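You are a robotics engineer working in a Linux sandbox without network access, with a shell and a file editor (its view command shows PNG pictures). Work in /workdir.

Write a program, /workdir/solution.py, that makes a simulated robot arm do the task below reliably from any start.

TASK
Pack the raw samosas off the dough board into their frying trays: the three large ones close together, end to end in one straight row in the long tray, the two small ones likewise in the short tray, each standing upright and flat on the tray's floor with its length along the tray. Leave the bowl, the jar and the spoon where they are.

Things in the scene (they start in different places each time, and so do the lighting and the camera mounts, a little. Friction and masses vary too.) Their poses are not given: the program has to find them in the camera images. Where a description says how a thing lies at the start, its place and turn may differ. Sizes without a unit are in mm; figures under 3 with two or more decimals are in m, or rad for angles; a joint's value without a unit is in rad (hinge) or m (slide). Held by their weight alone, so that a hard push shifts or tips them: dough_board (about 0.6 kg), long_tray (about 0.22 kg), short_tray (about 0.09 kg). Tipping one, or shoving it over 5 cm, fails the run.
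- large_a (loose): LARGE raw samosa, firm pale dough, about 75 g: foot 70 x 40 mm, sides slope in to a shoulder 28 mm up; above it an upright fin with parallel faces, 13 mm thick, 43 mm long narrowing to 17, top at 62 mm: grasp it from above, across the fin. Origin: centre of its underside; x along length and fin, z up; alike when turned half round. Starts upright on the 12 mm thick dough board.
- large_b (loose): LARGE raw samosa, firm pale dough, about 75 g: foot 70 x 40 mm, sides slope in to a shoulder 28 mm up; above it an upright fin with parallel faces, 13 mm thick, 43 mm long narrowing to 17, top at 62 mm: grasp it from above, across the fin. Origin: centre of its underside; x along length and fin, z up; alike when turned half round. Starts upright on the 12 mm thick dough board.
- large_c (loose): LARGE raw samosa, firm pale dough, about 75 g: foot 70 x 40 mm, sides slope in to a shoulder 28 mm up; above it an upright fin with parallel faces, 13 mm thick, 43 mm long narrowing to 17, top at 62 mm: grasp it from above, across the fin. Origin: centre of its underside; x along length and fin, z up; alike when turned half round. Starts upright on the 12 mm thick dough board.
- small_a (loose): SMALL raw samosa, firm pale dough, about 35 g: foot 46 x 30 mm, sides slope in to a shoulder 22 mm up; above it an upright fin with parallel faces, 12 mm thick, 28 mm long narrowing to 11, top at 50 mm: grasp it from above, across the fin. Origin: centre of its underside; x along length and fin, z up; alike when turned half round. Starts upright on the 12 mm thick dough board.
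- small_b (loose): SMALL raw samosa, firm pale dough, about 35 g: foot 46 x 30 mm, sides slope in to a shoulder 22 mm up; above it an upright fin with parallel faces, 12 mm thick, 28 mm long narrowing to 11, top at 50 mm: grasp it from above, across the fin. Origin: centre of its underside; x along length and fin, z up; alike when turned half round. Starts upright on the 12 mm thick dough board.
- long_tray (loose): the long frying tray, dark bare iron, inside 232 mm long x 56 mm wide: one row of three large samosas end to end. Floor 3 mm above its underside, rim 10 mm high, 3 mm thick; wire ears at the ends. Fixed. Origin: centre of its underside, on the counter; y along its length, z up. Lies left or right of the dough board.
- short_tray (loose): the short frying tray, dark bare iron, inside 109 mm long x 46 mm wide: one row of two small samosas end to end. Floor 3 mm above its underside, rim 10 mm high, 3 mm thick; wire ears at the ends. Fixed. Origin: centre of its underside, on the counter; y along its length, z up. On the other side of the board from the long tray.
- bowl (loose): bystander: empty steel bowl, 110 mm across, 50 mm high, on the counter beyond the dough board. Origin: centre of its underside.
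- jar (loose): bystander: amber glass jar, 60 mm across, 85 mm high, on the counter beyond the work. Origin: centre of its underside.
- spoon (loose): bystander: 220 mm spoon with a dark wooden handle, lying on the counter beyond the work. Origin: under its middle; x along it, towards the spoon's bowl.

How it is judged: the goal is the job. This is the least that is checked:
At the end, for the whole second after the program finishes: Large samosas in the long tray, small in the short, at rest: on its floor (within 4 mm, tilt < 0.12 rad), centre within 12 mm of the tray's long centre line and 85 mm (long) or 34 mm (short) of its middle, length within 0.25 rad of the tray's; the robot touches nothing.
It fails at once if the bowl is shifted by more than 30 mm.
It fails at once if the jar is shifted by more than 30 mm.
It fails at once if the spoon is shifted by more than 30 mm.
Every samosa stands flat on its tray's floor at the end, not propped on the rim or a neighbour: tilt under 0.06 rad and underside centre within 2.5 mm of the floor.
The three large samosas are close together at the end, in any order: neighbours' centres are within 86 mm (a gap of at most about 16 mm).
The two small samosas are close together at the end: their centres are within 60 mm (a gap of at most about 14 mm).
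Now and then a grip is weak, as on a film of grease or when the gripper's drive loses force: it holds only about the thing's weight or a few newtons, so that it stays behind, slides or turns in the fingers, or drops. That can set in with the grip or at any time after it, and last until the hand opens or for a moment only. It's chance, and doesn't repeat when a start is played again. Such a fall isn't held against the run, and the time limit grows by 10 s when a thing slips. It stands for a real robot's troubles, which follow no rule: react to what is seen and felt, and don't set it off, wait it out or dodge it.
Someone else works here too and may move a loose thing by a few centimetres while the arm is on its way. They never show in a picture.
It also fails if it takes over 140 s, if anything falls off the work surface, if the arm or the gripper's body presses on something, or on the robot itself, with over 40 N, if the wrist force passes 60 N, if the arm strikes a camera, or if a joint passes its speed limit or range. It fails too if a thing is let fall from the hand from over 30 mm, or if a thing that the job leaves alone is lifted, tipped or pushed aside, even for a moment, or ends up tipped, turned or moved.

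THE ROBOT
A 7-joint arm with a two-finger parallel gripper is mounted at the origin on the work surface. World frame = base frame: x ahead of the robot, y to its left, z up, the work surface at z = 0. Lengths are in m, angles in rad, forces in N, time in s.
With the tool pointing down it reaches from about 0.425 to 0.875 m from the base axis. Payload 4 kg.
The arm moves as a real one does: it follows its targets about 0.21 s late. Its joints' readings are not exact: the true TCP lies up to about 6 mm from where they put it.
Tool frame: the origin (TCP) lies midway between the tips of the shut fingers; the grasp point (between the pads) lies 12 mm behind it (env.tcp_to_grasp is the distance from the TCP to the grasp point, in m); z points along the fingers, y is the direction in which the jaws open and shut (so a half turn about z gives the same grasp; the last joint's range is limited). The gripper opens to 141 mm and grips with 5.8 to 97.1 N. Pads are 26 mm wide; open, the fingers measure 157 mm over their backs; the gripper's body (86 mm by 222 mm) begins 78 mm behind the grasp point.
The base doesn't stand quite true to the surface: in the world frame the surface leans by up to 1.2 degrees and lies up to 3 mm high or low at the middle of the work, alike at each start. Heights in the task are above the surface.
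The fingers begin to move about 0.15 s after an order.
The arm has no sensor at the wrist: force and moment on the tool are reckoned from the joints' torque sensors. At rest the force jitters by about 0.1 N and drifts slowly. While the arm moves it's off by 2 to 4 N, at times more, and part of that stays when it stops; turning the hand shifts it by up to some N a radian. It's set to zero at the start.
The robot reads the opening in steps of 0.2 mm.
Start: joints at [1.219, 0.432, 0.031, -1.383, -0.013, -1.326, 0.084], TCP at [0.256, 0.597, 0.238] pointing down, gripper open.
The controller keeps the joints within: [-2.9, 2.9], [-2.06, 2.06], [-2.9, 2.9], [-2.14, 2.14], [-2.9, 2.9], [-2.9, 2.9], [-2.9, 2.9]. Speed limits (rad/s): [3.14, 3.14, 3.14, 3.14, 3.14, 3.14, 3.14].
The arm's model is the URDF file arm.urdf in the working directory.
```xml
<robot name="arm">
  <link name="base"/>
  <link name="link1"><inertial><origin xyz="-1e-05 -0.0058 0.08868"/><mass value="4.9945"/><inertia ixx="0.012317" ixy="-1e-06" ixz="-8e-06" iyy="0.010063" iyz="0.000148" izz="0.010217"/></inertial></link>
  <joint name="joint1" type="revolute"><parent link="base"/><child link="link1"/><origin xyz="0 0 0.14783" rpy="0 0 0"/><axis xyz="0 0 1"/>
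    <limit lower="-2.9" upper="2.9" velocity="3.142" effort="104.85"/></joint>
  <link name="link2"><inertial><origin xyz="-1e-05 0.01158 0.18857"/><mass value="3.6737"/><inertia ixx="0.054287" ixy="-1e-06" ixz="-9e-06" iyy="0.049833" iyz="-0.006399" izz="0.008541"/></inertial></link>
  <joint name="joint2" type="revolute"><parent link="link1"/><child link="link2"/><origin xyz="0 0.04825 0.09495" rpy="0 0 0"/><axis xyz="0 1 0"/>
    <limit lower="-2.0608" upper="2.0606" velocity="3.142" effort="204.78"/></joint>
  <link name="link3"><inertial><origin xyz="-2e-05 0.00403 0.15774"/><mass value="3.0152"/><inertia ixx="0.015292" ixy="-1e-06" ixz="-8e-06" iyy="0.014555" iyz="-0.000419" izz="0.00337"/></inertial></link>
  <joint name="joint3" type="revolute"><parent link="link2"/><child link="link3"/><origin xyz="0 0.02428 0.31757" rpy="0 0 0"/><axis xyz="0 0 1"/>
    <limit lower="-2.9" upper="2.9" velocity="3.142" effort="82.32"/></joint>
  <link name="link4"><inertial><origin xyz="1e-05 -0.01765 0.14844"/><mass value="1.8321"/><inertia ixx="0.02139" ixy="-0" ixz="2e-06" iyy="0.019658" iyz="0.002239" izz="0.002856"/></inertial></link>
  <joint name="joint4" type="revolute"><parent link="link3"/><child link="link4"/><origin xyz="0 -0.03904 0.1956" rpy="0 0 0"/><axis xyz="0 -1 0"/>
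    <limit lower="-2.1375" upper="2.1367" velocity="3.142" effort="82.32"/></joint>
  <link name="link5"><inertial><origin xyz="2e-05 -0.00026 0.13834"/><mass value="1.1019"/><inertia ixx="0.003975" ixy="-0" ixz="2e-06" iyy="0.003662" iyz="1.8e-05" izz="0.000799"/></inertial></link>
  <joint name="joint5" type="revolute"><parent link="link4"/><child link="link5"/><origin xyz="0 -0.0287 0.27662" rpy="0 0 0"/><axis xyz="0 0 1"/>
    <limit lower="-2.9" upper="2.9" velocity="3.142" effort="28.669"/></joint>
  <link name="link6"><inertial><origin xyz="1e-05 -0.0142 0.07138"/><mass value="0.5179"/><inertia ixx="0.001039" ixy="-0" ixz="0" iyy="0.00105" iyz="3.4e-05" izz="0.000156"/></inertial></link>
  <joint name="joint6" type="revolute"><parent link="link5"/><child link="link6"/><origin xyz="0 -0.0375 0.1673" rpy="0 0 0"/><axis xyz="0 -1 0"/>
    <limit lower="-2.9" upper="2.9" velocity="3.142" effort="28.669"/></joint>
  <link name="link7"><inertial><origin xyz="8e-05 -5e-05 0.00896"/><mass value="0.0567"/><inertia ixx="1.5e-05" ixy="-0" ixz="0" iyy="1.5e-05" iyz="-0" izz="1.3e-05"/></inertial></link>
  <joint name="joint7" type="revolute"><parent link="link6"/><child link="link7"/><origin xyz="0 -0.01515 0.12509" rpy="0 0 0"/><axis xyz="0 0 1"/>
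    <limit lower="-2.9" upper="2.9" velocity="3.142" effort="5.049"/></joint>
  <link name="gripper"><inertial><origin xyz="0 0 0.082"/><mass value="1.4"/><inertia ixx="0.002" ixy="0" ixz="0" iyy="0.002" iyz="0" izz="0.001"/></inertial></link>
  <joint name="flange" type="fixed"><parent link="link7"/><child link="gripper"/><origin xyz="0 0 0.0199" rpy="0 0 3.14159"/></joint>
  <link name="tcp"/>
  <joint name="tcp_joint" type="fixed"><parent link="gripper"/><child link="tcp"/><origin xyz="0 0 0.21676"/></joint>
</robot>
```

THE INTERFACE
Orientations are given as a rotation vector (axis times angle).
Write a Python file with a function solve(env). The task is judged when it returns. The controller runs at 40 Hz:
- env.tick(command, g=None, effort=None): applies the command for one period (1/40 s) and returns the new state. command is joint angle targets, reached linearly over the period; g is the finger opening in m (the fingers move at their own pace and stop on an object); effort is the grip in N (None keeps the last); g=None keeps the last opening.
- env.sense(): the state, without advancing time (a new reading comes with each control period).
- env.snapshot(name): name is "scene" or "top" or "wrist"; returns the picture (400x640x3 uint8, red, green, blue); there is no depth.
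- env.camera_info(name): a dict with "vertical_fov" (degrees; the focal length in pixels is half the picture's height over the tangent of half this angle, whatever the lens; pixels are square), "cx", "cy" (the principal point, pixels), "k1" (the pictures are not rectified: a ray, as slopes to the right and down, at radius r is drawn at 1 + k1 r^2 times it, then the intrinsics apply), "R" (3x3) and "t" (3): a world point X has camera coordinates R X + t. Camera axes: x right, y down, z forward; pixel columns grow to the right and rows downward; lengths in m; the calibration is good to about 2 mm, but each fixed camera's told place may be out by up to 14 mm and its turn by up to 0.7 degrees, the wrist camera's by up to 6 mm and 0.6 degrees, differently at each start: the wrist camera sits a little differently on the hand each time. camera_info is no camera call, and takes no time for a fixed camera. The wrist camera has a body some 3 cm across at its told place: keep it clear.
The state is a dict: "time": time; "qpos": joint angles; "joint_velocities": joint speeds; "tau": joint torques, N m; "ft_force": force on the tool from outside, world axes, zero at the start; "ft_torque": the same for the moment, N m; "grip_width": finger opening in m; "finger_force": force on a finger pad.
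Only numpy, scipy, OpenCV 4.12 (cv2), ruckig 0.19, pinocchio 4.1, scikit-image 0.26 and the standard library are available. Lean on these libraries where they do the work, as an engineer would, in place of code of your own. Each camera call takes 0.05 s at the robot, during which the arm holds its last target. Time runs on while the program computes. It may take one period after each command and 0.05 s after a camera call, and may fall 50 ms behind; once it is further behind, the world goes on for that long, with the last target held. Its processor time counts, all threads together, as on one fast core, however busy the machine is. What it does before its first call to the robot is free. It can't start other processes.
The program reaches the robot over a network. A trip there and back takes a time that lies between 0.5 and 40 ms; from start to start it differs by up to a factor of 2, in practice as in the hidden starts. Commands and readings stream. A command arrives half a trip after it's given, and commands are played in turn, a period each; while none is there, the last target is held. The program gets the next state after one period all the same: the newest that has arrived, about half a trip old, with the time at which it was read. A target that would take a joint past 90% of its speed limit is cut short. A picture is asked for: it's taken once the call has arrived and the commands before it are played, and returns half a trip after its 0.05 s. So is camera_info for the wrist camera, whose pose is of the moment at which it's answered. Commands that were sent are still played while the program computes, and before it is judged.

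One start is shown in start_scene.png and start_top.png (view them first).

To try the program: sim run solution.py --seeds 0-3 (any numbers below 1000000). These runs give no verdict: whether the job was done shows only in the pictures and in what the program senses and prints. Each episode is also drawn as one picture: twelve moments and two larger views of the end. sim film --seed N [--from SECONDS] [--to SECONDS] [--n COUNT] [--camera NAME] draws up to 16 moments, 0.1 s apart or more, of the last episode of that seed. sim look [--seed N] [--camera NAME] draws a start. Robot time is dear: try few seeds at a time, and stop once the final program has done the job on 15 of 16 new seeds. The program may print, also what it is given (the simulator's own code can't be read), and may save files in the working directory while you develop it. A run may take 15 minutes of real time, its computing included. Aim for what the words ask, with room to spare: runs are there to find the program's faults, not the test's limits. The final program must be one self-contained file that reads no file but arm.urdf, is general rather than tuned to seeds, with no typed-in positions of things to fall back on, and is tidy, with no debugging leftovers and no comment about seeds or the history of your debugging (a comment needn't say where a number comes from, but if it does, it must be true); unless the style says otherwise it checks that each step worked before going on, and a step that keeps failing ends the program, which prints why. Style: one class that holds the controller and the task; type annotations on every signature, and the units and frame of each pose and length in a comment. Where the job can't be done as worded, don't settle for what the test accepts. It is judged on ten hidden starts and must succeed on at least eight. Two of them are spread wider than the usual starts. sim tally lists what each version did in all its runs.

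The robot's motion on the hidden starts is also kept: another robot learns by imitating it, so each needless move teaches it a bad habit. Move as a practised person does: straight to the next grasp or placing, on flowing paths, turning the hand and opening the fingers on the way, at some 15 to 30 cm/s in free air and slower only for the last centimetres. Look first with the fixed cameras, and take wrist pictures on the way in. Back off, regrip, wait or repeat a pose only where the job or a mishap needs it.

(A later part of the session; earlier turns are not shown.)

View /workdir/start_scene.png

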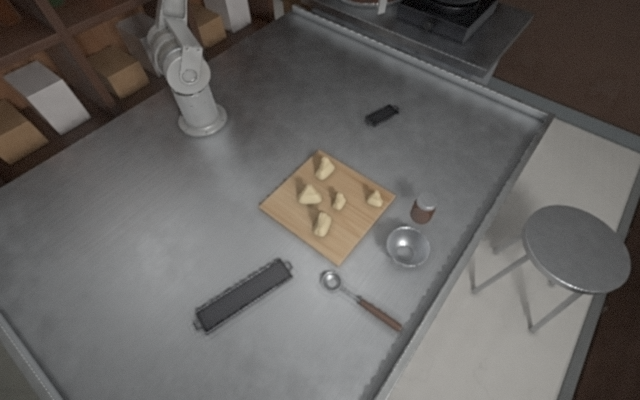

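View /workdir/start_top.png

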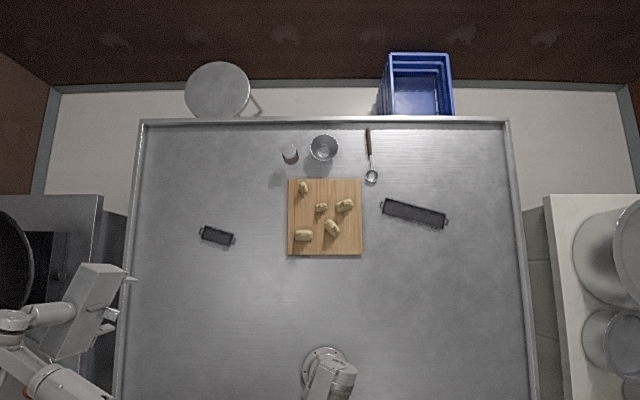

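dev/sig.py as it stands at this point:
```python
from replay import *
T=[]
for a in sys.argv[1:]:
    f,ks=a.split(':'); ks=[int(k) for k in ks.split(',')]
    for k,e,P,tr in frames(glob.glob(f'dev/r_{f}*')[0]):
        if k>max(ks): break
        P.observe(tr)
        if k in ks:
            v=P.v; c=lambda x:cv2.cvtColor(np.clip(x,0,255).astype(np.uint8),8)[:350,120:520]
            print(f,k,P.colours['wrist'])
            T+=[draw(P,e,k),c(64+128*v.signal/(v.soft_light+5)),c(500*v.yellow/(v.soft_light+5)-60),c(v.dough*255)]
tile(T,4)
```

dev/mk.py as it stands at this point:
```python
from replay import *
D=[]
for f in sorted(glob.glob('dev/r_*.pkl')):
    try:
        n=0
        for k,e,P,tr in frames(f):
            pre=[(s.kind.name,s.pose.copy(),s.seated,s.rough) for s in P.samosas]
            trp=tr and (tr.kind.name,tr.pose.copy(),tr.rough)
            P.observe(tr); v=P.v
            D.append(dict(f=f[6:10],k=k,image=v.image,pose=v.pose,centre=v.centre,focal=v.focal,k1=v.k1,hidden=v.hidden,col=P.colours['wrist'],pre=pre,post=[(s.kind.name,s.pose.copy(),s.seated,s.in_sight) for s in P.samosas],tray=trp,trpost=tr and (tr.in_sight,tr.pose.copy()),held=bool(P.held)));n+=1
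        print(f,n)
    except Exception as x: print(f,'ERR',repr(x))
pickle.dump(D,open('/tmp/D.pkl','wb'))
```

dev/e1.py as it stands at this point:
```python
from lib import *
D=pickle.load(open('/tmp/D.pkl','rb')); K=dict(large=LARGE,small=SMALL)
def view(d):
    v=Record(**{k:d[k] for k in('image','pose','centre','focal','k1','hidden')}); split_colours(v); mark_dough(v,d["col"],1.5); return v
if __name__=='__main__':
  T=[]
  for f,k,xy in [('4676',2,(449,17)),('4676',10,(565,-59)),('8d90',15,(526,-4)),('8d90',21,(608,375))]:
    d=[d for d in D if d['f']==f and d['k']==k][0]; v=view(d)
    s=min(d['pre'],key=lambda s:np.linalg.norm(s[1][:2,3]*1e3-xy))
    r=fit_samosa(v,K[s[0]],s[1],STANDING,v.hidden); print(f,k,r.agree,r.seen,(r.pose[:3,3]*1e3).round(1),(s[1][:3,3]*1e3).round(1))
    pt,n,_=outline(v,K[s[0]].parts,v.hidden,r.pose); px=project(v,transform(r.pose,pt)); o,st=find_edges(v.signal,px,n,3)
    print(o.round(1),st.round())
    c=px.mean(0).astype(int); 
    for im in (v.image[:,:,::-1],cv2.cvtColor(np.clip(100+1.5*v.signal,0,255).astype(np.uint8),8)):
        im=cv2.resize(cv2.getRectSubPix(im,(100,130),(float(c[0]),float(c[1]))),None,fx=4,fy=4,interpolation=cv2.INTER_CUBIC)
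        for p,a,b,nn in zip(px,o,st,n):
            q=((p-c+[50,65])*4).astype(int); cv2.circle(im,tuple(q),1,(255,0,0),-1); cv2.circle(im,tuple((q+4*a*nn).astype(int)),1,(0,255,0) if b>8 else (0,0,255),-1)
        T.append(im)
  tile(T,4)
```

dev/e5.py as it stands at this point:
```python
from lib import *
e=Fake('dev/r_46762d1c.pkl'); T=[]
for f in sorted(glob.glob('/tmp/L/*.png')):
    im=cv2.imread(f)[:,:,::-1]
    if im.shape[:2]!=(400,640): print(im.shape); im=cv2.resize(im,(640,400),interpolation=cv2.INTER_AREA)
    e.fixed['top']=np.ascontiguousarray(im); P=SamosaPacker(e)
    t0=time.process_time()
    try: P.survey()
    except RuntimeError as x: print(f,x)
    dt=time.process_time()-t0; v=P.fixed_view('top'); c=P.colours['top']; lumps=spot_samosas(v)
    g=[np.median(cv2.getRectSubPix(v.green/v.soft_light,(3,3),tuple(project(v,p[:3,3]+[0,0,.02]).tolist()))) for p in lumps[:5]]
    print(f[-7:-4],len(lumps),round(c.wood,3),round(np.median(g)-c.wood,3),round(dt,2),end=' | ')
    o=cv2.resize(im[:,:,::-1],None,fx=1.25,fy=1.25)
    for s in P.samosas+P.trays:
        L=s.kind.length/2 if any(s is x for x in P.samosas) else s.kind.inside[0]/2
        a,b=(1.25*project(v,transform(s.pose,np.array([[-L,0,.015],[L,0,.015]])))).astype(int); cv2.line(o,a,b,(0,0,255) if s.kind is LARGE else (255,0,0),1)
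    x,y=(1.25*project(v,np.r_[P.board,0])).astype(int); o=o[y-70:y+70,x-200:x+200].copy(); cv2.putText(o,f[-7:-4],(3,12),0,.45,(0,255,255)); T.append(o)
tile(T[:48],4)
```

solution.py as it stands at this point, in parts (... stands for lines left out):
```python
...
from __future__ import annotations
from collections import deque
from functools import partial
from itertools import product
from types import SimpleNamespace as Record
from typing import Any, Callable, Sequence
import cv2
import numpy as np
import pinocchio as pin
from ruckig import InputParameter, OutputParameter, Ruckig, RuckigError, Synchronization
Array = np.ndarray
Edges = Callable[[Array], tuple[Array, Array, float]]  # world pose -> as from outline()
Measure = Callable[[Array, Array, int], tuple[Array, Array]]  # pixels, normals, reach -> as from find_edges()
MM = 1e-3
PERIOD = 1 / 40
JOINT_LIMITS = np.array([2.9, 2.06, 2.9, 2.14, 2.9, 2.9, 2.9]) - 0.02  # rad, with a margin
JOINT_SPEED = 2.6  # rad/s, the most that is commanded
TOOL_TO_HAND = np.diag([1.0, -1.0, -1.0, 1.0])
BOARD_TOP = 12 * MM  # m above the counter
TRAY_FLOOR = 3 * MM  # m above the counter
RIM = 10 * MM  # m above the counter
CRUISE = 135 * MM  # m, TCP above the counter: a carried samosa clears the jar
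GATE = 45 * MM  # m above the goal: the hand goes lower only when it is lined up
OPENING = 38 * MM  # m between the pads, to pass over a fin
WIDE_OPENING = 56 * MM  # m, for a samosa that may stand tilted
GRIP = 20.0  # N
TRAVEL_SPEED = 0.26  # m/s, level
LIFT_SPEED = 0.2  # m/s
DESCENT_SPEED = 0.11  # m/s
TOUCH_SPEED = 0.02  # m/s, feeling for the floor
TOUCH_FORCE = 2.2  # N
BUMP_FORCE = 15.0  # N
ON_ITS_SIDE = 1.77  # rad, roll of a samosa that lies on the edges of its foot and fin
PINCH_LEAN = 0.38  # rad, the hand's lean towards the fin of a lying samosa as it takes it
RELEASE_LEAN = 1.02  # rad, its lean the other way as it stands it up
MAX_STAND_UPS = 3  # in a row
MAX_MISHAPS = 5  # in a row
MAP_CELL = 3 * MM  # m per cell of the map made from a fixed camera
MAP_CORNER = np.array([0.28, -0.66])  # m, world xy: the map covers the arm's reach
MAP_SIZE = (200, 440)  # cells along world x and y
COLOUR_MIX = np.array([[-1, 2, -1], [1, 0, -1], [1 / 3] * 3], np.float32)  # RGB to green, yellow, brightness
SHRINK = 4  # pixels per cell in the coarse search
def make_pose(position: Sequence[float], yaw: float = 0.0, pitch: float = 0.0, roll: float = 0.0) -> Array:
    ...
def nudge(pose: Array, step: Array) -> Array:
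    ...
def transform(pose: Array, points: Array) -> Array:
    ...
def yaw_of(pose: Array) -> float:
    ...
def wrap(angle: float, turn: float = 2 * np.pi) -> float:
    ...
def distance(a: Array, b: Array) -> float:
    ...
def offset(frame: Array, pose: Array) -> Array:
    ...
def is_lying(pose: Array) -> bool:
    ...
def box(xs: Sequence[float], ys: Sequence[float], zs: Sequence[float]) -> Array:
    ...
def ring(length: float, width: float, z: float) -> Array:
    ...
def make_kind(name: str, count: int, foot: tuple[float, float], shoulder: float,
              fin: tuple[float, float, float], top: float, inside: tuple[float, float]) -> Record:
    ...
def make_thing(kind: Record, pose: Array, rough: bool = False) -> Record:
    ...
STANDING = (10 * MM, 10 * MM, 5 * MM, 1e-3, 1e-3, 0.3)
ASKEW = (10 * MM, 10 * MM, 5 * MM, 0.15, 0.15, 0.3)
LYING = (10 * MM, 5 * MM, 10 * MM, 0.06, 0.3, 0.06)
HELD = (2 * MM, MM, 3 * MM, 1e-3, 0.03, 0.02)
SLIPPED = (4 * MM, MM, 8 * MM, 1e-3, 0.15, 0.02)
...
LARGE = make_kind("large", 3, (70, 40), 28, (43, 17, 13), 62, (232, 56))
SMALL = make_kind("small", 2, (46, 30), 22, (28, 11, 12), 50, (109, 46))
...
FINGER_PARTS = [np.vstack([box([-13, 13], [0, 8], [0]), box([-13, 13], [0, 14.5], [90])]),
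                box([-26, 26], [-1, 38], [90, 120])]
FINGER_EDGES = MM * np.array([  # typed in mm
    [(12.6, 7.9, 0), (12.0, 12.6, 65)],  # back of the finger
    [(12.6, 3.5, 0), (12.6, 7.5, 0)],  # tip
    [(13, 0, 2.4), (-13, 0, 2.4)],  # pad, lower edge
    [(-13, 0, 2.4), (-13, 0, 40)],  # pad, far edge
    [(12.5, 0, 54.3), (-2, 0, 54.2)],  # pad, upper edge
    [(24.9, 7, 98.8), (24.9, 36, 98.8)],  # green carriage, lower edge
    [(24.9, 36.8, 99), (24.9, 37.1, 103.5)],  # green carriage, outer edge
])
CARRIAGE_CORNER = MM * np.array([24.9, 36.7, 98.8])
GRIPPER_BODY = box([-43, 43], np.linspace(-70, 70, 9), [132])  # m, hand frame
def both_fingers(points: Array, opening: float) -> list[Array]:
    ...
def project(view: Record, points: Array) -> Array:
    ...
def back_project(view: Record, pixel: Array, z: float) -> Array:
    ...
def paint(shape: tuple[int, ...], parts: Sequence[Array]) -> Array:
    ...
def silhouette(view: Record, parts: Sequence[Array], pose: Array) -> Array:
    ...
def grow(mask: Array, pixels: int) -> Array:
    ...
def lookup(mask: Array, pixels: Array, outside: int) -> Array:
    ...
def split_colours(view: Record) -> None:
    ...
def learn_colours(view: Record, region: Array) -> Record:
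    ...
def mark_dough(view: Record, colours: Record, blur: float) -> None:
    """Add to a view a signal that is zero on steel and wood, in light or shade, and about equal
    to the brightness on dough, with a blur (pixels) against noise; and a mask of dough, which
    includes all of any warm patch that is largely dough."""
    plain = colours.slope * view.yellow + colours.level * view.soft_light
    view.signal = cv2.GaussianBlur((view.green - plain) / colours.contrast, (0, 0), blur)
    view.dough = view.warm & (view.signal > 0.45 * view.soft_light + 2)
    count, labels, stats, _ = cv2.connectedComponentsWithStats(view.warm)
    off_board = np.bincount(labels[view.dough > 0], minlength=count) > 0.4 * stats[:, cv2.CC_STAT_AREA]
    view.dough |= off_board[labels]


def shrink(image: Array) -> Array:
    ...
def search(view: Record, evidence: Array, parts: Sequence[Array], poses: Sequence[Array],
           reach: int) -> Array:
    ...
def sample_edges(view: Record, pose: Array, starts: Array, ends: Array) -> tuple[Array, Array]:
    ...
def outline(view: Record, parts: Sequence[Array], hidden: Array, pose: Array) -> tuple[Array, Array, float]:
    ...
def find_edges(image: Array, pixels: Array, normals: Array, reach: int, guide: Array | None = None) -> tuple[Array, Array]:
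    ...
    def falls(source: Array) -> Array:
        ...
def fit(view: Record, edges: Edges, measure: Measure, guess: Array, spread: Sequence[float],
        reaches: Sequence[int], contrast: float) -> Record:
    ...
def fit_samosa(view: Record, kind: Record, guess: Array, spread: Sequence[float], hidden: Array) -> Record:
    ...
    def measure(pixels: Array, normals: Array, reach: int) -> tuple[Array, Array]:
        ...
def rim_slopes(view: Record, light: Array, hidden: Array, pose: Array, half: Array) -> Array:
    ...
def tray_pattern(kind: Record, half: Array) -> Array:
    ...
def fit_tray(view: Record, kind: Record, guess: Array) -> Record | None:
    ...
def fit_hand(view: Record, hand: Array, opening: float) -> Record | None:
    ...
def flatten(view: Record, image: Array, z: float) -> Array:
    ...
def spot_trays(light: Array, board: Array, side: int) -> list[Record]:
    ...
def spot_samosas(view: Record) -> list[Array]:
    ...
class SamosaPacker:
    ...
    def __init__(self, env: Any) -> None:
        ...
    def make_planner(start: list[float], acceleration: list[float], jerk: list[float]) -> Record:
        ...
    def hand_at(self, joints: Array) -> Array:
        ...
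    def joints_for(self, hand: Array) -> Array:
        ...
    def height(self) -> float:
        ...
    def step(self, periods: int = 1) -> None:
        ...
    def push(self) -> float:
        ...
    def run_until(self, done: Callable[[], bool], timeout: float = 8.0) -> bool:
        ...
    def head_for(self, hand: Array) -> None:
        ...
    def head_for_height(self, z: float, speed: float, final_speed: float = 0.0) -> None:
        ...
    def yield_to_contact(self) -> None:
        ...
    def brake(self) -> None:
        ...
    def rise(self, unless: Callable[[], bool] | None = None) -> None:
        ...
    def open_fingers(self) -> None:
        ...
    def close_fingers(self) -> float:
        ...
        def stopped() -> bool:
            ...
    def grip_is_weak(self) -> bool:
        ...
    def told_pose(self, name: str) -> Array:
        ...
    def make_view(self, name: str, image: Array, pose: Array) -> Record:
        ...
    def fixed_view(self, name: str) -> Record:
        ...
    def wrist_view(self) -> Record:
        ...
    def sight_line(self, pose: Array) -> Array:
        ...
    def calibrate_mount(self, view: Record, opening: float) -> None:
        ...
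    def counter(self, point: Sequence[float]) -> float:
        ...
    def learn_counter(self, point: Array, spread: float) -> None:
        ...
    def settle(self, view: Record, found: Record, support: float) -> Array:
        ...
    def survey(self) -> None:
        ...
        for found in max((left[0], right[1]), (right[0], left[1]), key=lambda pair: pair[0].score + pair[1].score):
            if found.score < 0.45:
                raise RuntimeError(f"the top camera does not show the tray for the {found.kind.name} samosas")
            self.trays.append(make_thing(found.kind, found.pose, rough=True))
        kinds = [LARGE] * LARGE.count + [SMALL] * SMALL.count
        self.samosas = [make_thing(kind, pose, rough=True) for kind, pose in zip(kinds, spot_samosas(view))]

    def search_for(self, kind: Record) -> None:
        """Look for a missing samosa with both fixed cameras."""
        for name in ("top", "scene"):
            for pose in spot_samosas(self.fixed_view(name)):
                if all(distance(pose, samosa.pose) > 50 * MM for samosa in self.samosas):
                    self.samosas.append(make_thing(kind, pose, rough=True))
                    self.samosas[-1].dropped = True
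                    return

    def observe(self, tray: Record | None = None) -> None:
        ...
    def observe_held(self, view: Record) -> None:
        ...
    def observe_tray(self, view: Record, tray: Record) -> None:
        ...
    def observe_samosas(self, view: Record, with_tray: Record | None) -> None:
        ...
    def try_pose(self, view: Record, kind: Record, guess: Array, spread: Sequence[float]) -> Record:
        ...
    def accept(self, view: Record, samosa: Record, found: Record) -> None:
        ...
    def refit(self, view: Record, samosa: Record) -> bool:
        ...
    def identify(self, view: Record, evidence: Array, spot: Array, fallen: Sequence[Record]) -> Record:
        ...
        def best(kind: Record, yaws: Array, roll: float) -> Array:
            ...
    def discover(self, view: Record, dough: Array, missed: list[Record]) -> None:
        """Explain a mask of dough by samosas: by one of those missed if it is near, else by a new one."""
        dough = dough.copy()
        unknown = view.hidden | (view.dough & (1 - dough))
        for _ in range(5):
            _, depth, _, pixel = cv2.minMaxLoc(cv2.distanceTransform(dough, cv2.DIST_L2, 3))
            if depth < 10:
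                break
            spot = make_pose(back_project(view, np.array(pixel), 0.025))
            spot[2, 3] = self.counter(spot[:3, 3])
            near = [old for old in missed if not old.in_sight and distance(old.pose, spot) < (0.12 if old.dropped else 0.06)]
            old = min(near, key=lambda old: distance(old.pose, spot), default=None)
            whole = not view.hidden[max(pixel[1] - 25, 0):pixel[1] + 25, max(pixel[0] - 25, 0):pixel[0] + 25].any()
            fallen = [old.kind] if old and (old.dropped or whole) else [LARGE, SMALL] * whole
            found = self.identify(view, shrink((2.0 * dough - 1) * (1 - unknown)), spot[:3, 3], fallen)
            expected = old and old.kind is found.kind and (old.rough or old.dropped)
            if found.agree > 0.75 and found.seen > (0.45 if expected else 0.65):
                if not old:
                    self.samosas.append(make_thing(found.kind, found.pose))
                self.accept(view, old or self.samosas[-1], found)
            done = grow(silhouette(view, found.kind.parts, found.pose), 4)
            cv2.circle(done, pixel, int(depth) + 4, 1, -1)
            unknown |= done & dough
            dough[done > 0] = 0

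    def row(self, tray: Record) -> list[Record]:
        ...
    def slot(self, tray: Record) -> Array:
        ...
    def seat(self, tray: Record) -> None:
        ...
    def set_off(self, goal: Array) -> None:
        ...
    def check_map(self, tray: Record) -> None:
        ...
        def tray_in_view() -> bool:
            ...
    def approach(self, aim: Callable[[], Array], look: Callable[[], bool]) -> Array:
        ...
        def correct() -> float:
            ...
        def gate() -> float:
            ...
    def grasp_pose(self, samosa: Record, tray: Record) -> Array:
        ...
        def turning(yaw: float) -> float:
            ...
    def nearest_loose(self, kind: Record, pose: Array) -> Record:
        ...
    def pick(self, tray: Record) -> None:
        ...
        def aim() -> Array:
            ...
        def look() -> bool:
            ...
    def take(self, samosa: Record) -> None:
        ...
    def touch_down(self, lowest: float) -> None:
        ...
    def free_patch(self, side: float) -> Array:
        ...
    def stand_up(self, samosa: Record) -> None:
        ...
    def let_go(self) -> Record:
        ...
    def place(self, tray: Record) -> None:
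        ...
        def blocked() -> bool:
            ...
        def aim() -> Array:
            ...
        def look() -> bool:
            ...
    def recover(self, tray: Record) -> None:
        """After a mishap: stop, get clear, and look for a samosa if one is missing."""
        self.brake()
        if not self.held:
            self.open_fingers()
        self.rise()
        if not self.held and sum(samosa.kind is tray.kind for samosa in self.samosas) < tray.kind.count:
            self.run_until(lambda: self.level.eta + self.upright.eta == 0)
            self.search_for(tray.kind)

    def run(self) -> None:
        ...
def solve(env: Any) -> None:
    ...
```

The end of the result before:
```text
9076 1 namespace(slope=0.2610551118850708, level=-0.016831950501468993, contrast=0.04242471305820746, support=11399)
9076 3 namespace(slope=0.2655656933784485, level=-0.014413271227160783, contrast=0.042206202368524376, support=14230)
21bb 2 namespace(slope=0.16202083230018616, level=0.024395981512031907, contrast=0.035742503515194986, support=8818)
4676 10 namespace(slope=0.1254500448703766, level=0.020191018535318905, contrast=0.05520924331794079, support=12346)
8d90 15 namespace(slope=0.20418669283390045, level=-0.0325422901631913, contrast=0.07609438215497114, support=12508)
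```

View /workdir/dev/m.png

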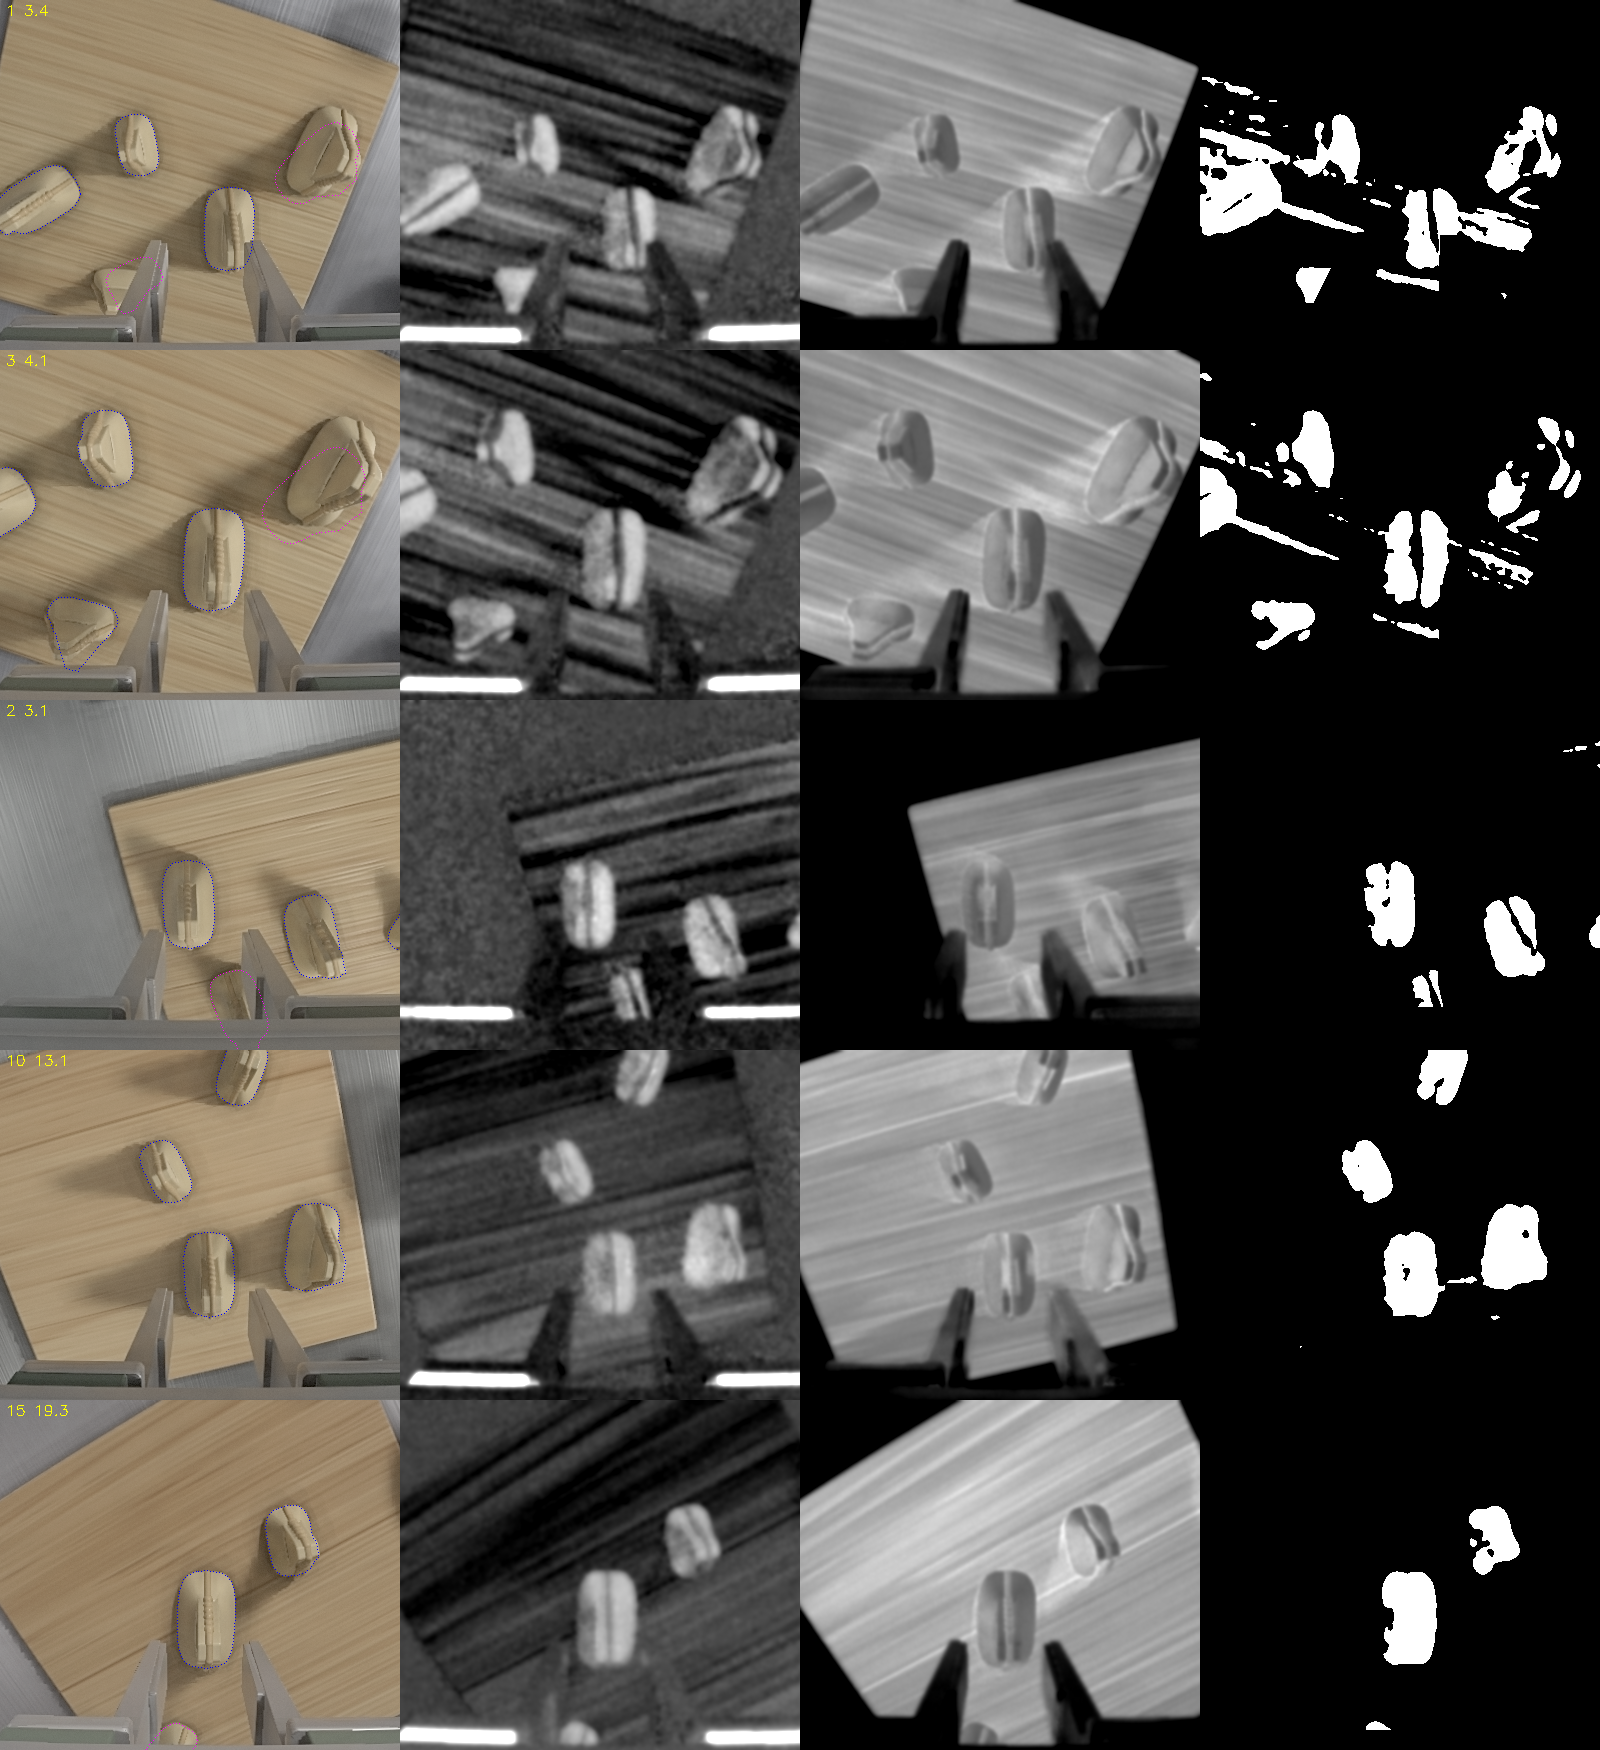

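```bash
cd /workdir && python3 - <<'E'
s=open('solution.py').read()
def rep(a,b):
    global s
    assert s.count(a)==1,a
    s=s.replace(a,b)
rep('''    view.dough = view.warm & (view.signal > 0.45 * view.soft_light + 2)
''','''    share = view.warm * view.signal / (view.soft_light + 5)
    plank = cv2.medianBlur(np.clip(128 + 100 * shrink(share), 0, 255).astype(np.uint8), 41)  # the wood's own tint varies
    share -= (cv2.resize(plank, share.shape[::-1]).astype(np.float32) - 128) / 100
    view.dough = view.warm & cv2.morphologyEx((share > 0.42).astype(np.uint8), cv2.MORPH_CLOSE, np.ones((7, 7), np.uint8))
''')
open('solution.py','w').write(s)
E
python3 dev/sig.py 9076:1,3,8 21bb:2 8d90:15; python3 dev/mk.py > /dev/null
cat > dev/e12.py <<'E'
from e1 import *
from collections import defaultdict
R=defaultdict(list); rng=np.random.default_rng(0)
for d in D:
    if d['held']: continue
    v=None
    for n,p,seated,ins in d['post']:
        if seated or abs(p[1,3])>.15: continue
        v=v or view(d)
        if outline(v,K[n].parts,v.hidden,p)[2]<.8: continue
        g=make_pose(p[:3,3]+np.r_[rng.normal(0,.002,2),0],yaw_of(p)+rng.normal(0,.03)); f=lambda k,g:fit_samosa(v,K[k],g,STANDING,v.hidden)
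        r=f(n,g); w=f('small' if n=='large' else 'large',g); t=f(n,g@make_pose([.012,.006,0],.9))
        m=silhouette(v,K[n].parts,p)&(1-v.hidden)
        R[d['f']].append((r.agree,w.agree,t.agree if abs(wrap(yaw_of(t.pose)-yaw_of(p),np.pi))>.2 else 0,r.pose[2,3],ins,(m&v.dough).sum()/m.sum()))
for f,a in R.items(): a=np.array(a); print(f,len(a),'agree',np.percentile(a[:,0],[0,5,50]).round(2),'wrong',a[:,1].max().round(2),a[:,2].max().round(2),'z',(a[:,3].mean()*1e3).round(1),'unseen',int((a[:,4]==0).sum()),'cover',np.percentile(a[:,5],[0,50]).round(2))
print('phantoms',[(d['f'],d['k'],len(d['post'])) for d in D if len(d['post'])+d['held']!=5])
E
python3 dev/e12.py
```

View /workdir/dev/m.png

```text
9076 1 namespace(slope=0.2610551118850708, level=-0.016831950501468993, contrast=0.04242471305820746, support=11399)
9076 3 namespace(slope=0.2655656933784485, level=-0.014413271227160783, contrast=0.042206202368524376, support=14230)
9076 8 namespace(slope=0.2658767104148865, level=-0.014238893371418726, contrast=0.04150833460696567, support=14333)
21bb 2 namespace(slope=0.16202083230018616, level=0.024395981512031907, contrast=0.035742503515194986, support=8818)
8d90 15 namespace(slope=0.20418669283390045, level=-0.0325422901631913, contrast=0.07609438215497114, support=12508)
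1444 21 agree [0.87 0.88 0.96] wrong 0.63 0.28 z 10.2 unseen 0 cover [0.96 0.97]
15ac 16 agree [0.76 0.82 0.94] wrong 0.66 0.3 z 10.5 unseen 0 cover [0.49 0.9 ]
21bb 24 agree [0.43 0.55 0.9 ] wrong 0.62 0.56 z 10.5 unseen 2 cover [0.58 0.82]
2e97 17 agree [0.79 0.83 0.95] wrong 0.72 0.54 z 9.9 unseen 0 cover [0.88 0.93]
3384 15 agree [0.95 0.95 0.98] wrong 0.58 0.34 z 10.4 unseen 0 cover [0.93 0.96]
4676 108 agree [0.77 0.83 0.92] wrong 0.58 0.44 z 10.8 unseen 0 cover [0.7  0.94]
6134 26 agree [0.28 0.79 0.94] wrong 0.68 0.47 z 10.0 unseen 1 cover [0.15 0.96]
899a 33 agree [0.79 0.88 0.98] wrong 0.58 0.77 z 10.4 unseen 0 cover [0.8  0.95]
8d90 58 agree [0.8  0.82 0.94] wrong 0.59 0.32 z 10.8 unseen 0 cover [0.81 0.88]
8ebf 34 agree [0.88 0.91 0.98] wrong 0.58 0.45 z 10.3 unseen 0 cover [0.6  0.82]
9076 116 agree [0.31 0.41 0.85] wrong 0.91 0.52 z 10.2 unseen 12 cover [0.27 0.66]
9637 25 agree [0.89 0.89 0.95] wrong 0.61 0.3 z 10.6 unseen 0 cover [0.95 0.97]
98f1 30 agree [0.82 0.87 0.95] wrong 0.59 0.66 z 11.3 unseen 0 cover [0.72 0.86]
c0e2 27 agree [0.8  0.87 0.96] wrong 0.62 0.42 z 10.8 unseen 0 cover [0.75 0.92]
d18e 15 agree [0.87 0.88 0.95] wrong 0.6 0.52 z 10.0 unseen 0 cover [0.96 0.98]
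f35a 26 agree [0.88 0.9  0.98] wrong 0.64 0.56 z 11.3 unseen 0 cover [0.92 0.96]
phantoms [('9076', 4, 4), ('9076', 12, 4), ('9076', 17, 4)]
```

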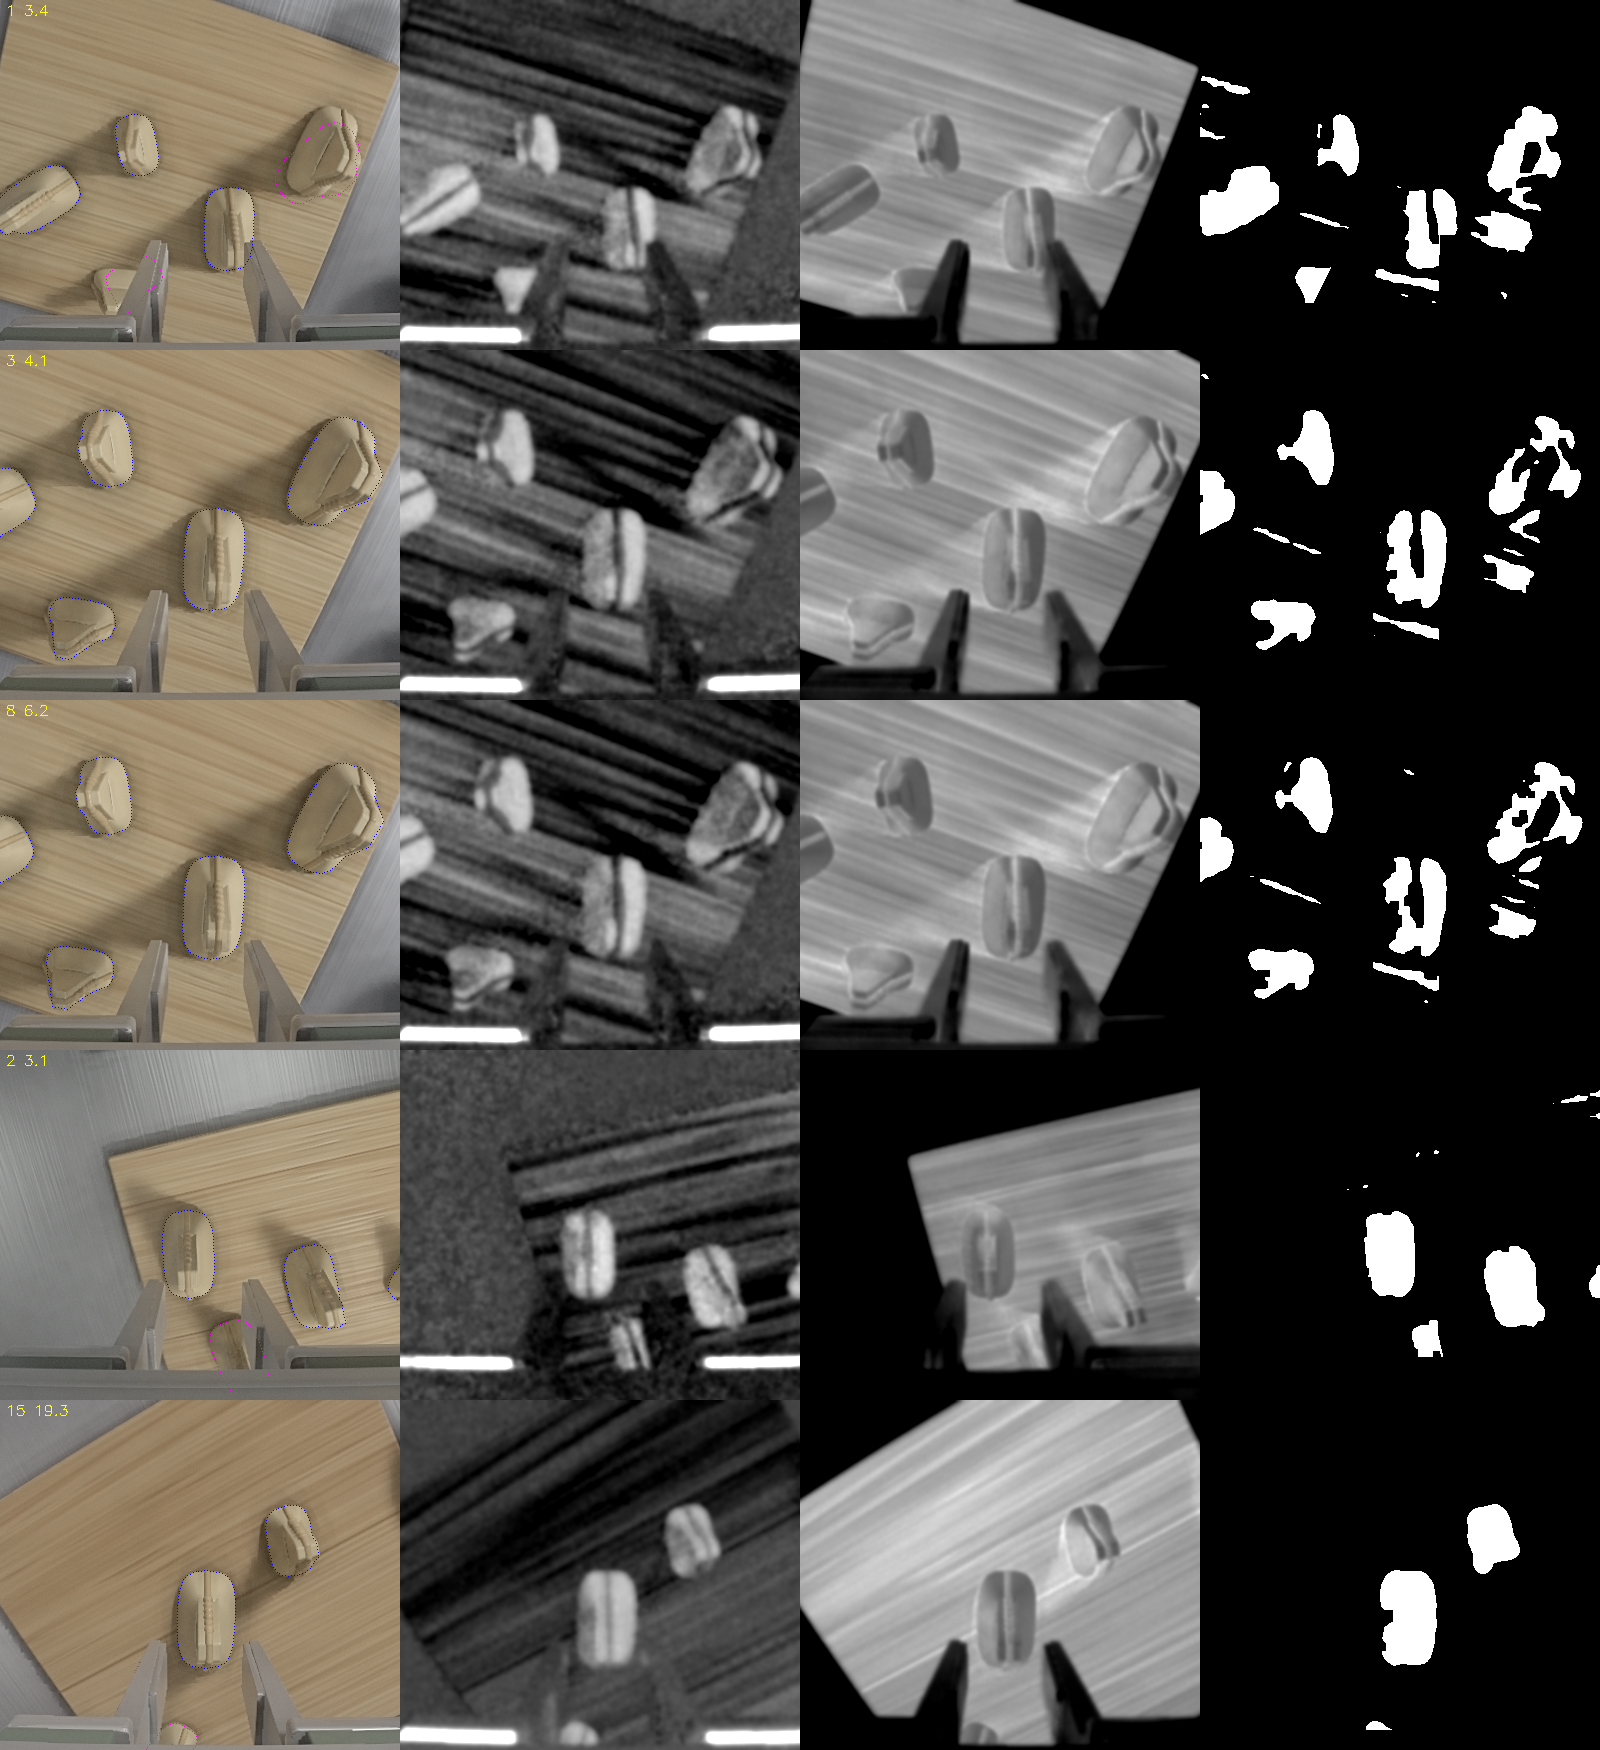

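```bash
cd /workdir && python3 - <<'E'
s=open('solution.py').read()
def rep(a,b):
    global s
    assert s.count(a)==1,a
    s=s.replace(a,b)
rep('''            _, depth, _, pixel = cv2.minMaxLoc(cv2.distanceTransform(dough, cv2.DIST_L2, 3))
            if depth < 10:
                break
''','''            _, density, _, cell = cv2.minMaxLoc(cv2.GaussianBlur(shrink(dough), (0, 0), 2.5))
            if density < 0.55:
                break
            pixel = tuple(SHRINK * index + SHRINK // 2 for index in cell)
''')
rep("cv2.circle(done, pixel, int(depth) + 4, 1, -1)","cv2.circle(done, pixel, 20, 1, -1)")
rep('''            fallen = [old.kind] if old and (old.dropped or whole) else [LARGE, SMALL] * whole
''','''            if old:
                fallen = [old.kind] * (old.dropped or (whole and not old.rough))
            else:
                fallen = [kind for kind in (LARGE, SMALL) if whole and self.is_missing(kind)]
''')
rep('''    def search_for(self''','''    def is_missing(self, kind: Record) -> bool:
        """Whether a samosa of a kind is neither on the map nor in the hand."""
        return sum(samosa.kind is kind for samosa in self.samosas + [self.held] if samosa) < kind.count

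    def search_for(self''')
rep("if not self.held and sum(samosa.kind is tray.kind for samosa in self.samosas) < tray.kind.count:","if not self.held and self.is_missing(tray.kind):")
open('solution.py','w').write(s)
s=open('dev/e5.py').read()
import re
s=re.sub(r"for f in \[.*","for f in sorted(glob.glob('/tmp/L/*.png')):",s)
s=re.sub(r"    print\(f\[-7:-4\].*","    print(f[-7:-4],len(lumps),round(c.contrast,3),end=' | ')",s)
s=s.replace("o[y-70:y+70,x-200:x+200].copy()","cv2.resize(o[y-58:y+58,x-58:x+58],(160,160))").replace("tile(T[:48],4)","tile(T,12)")
open('dev/e5.py','w').write(s)
E
python3 dev/mk.py >/dev/null; python3 dev/e12.py; python3 dev/e5.py
```

View /workdir/dev/m.png

```text
1444 21 agree [0.87 0.88 0.96] wrong 0.63 0.28 z 10.2 unseen 0 cover [0.96 0.97]
15ac 16 agree [0.76 0.81 0.94] wrong 0.66 0.3 z 10.5 unseen 0 cover [0.49 0.9 ]
21bb 24 agree [0.43 0.55 0.9 ] wrong 0.62 0.56 z 10.5 unseen 2 cover [0.58 0.82]
2e97 17 agree [0.79 0.83 0.95] wrong 0.72 0.54 z 9.9 unseen 0 cover [0.88 0.93]
3384 15 agree [0.95 0.95 0.98] wrong 0.58 0.34 z 10.4 unseen 0 cover [0.93 0.96]
4676 108 agree [0.77 0.83 0.92] wrong 0.61 0.44 z 10.8 unseen 0 cover [0.7  0.94]
6134 25 agree [0.78 0.83 0.94] wrong 0.6 0.35 z 10.0 unseen 0 cover [0.91 0.96]
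899a 33 agree [0.81 0.87 0.98] wrong 0.61 0.69 z 10.4 unseen 0 cover [0.8  0.95]
8d90 58 agree [0.8  0.82 0.94] wrong 0.66 0.75 z 10.8 unseen 0 cover [0.81 0.88]
8ebf 34 agree [0.88 0.91 0.97] wrong 0.62 0.66 z 10.4 unseen 0 cover [0.6  0.82]
9076 115 agree [0.19 0.76 0.85] wrong 0.58 0.81 z 9.6 unseen 2 cover [0.32 0.66]
9637 25 agree [0.87 0.89 0.95] wrong 0.59 0.6 z 10.6 unseen 0 cover [0.95 0.97]
98f1 30 agree [0.84 0.86 0.95] wrong 0.62 0.41 z 11.4 unseen 0 cover [0.72 0.86]
c0e2 27 agree [0.8  0.88 0.96] wrong 0.64 0.8 z 10.8 unseen 0 cover [0.75 0.92]
d18e 15 agree [0.87 0.89 0.97] wrong 0.65 0.4 z 10.0 unseen 0 cover [0.96 0.98]
f35a 26 agree [0.89 0.91 0.98] wrong 0.7 0.48 z 11.3 unseen 0 cover [0.92 0.96]
phantoms [('9076', 4, 4), ('9076', 11, 4), ('9076', 12, 4), ('9076', 17, 4)]
200 7 0.035 | 201 5 0.068 | 202 8 0.035 | 203 7 0.044 | 204 6 0.044 | 205 6 0.078 | 206 6 0.043 | 207 8 0.035 | 208 8 0.041 | 209 5 0.081 | 210 7 0.085 | 211 8 0.035 | 212 5 0.072 | 213 7 0.057 | 214 5 0.064 | 215 6 0.066 | 216 7 0.058 | 217 5 0.084 | 218 5 0.056 | 219 8 0.035 | 220 5 0.053 | 221 8 0.035 | 222 6 0.055 | 223 5 0.06 | 224 5 0.047 | 225 5 0.077 | 226 5 0.069 | 227 5 0.071 | 228 7 0.048 | 229 6 0.057 | 230 5 0.084 | 231 6 0.048 | 232 8 0.044 | 233 5 0.057 | 234 5 0.074 | 235 5 0.077 | 236 6 0.069 | 237 8 0.035 | 238 5 0.088 | 239 7 0.049 | 240 5 0.08 | 241 5 0.072 | 242 5 0.09 | 243 5 0.06 | 244 6 0.053 | 245 5 0.073 | 246 5 0.063 | 247 5 0.074 | 248 8 0.035 | 249 8 0.053 | 250 6 0.043 | 251 7 0.063 | 252 6 0.039 | 253 5 0.068 | 254 8 0.036 | 255 5 0.088 | 256 5 0.061 | 257 6 0.06 | 258 6 0.039 | 259 8 0.039 | 260 5 0.06 | 261 5 0.064 | 262 5 0.095 | 263 5 0.054 | 264 6 0.051 | 265 5 0.087 | 266 7 0.035 | 267 5 0.073 | 268 5 0.077 | 269 5 0.068 | 270 5 0.071 | 271 5 0.062 | 272 6 0.036 | 273 5 0.059 | 274 6 0.052 | 275 8 0.043 | 276 6 0.047 | 277 6 0.068 | 278 8 0.044 | 279 5 0.065 | 280 5 0.093 | 281 5 0.082 | 282 8 0.053 | 283 5 0.081 | 284 7 0.045 | 285 6 0.062 | 286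 5 0.092 | 287 6 0.047 | 288 6 0.061 | 289 5 0.083 | 290 5 0.067 | 291 8 0.056 | 292 6 0.054 | 293 8 0.035 | 294 5 0.047 | 295 7 0.071 |
```

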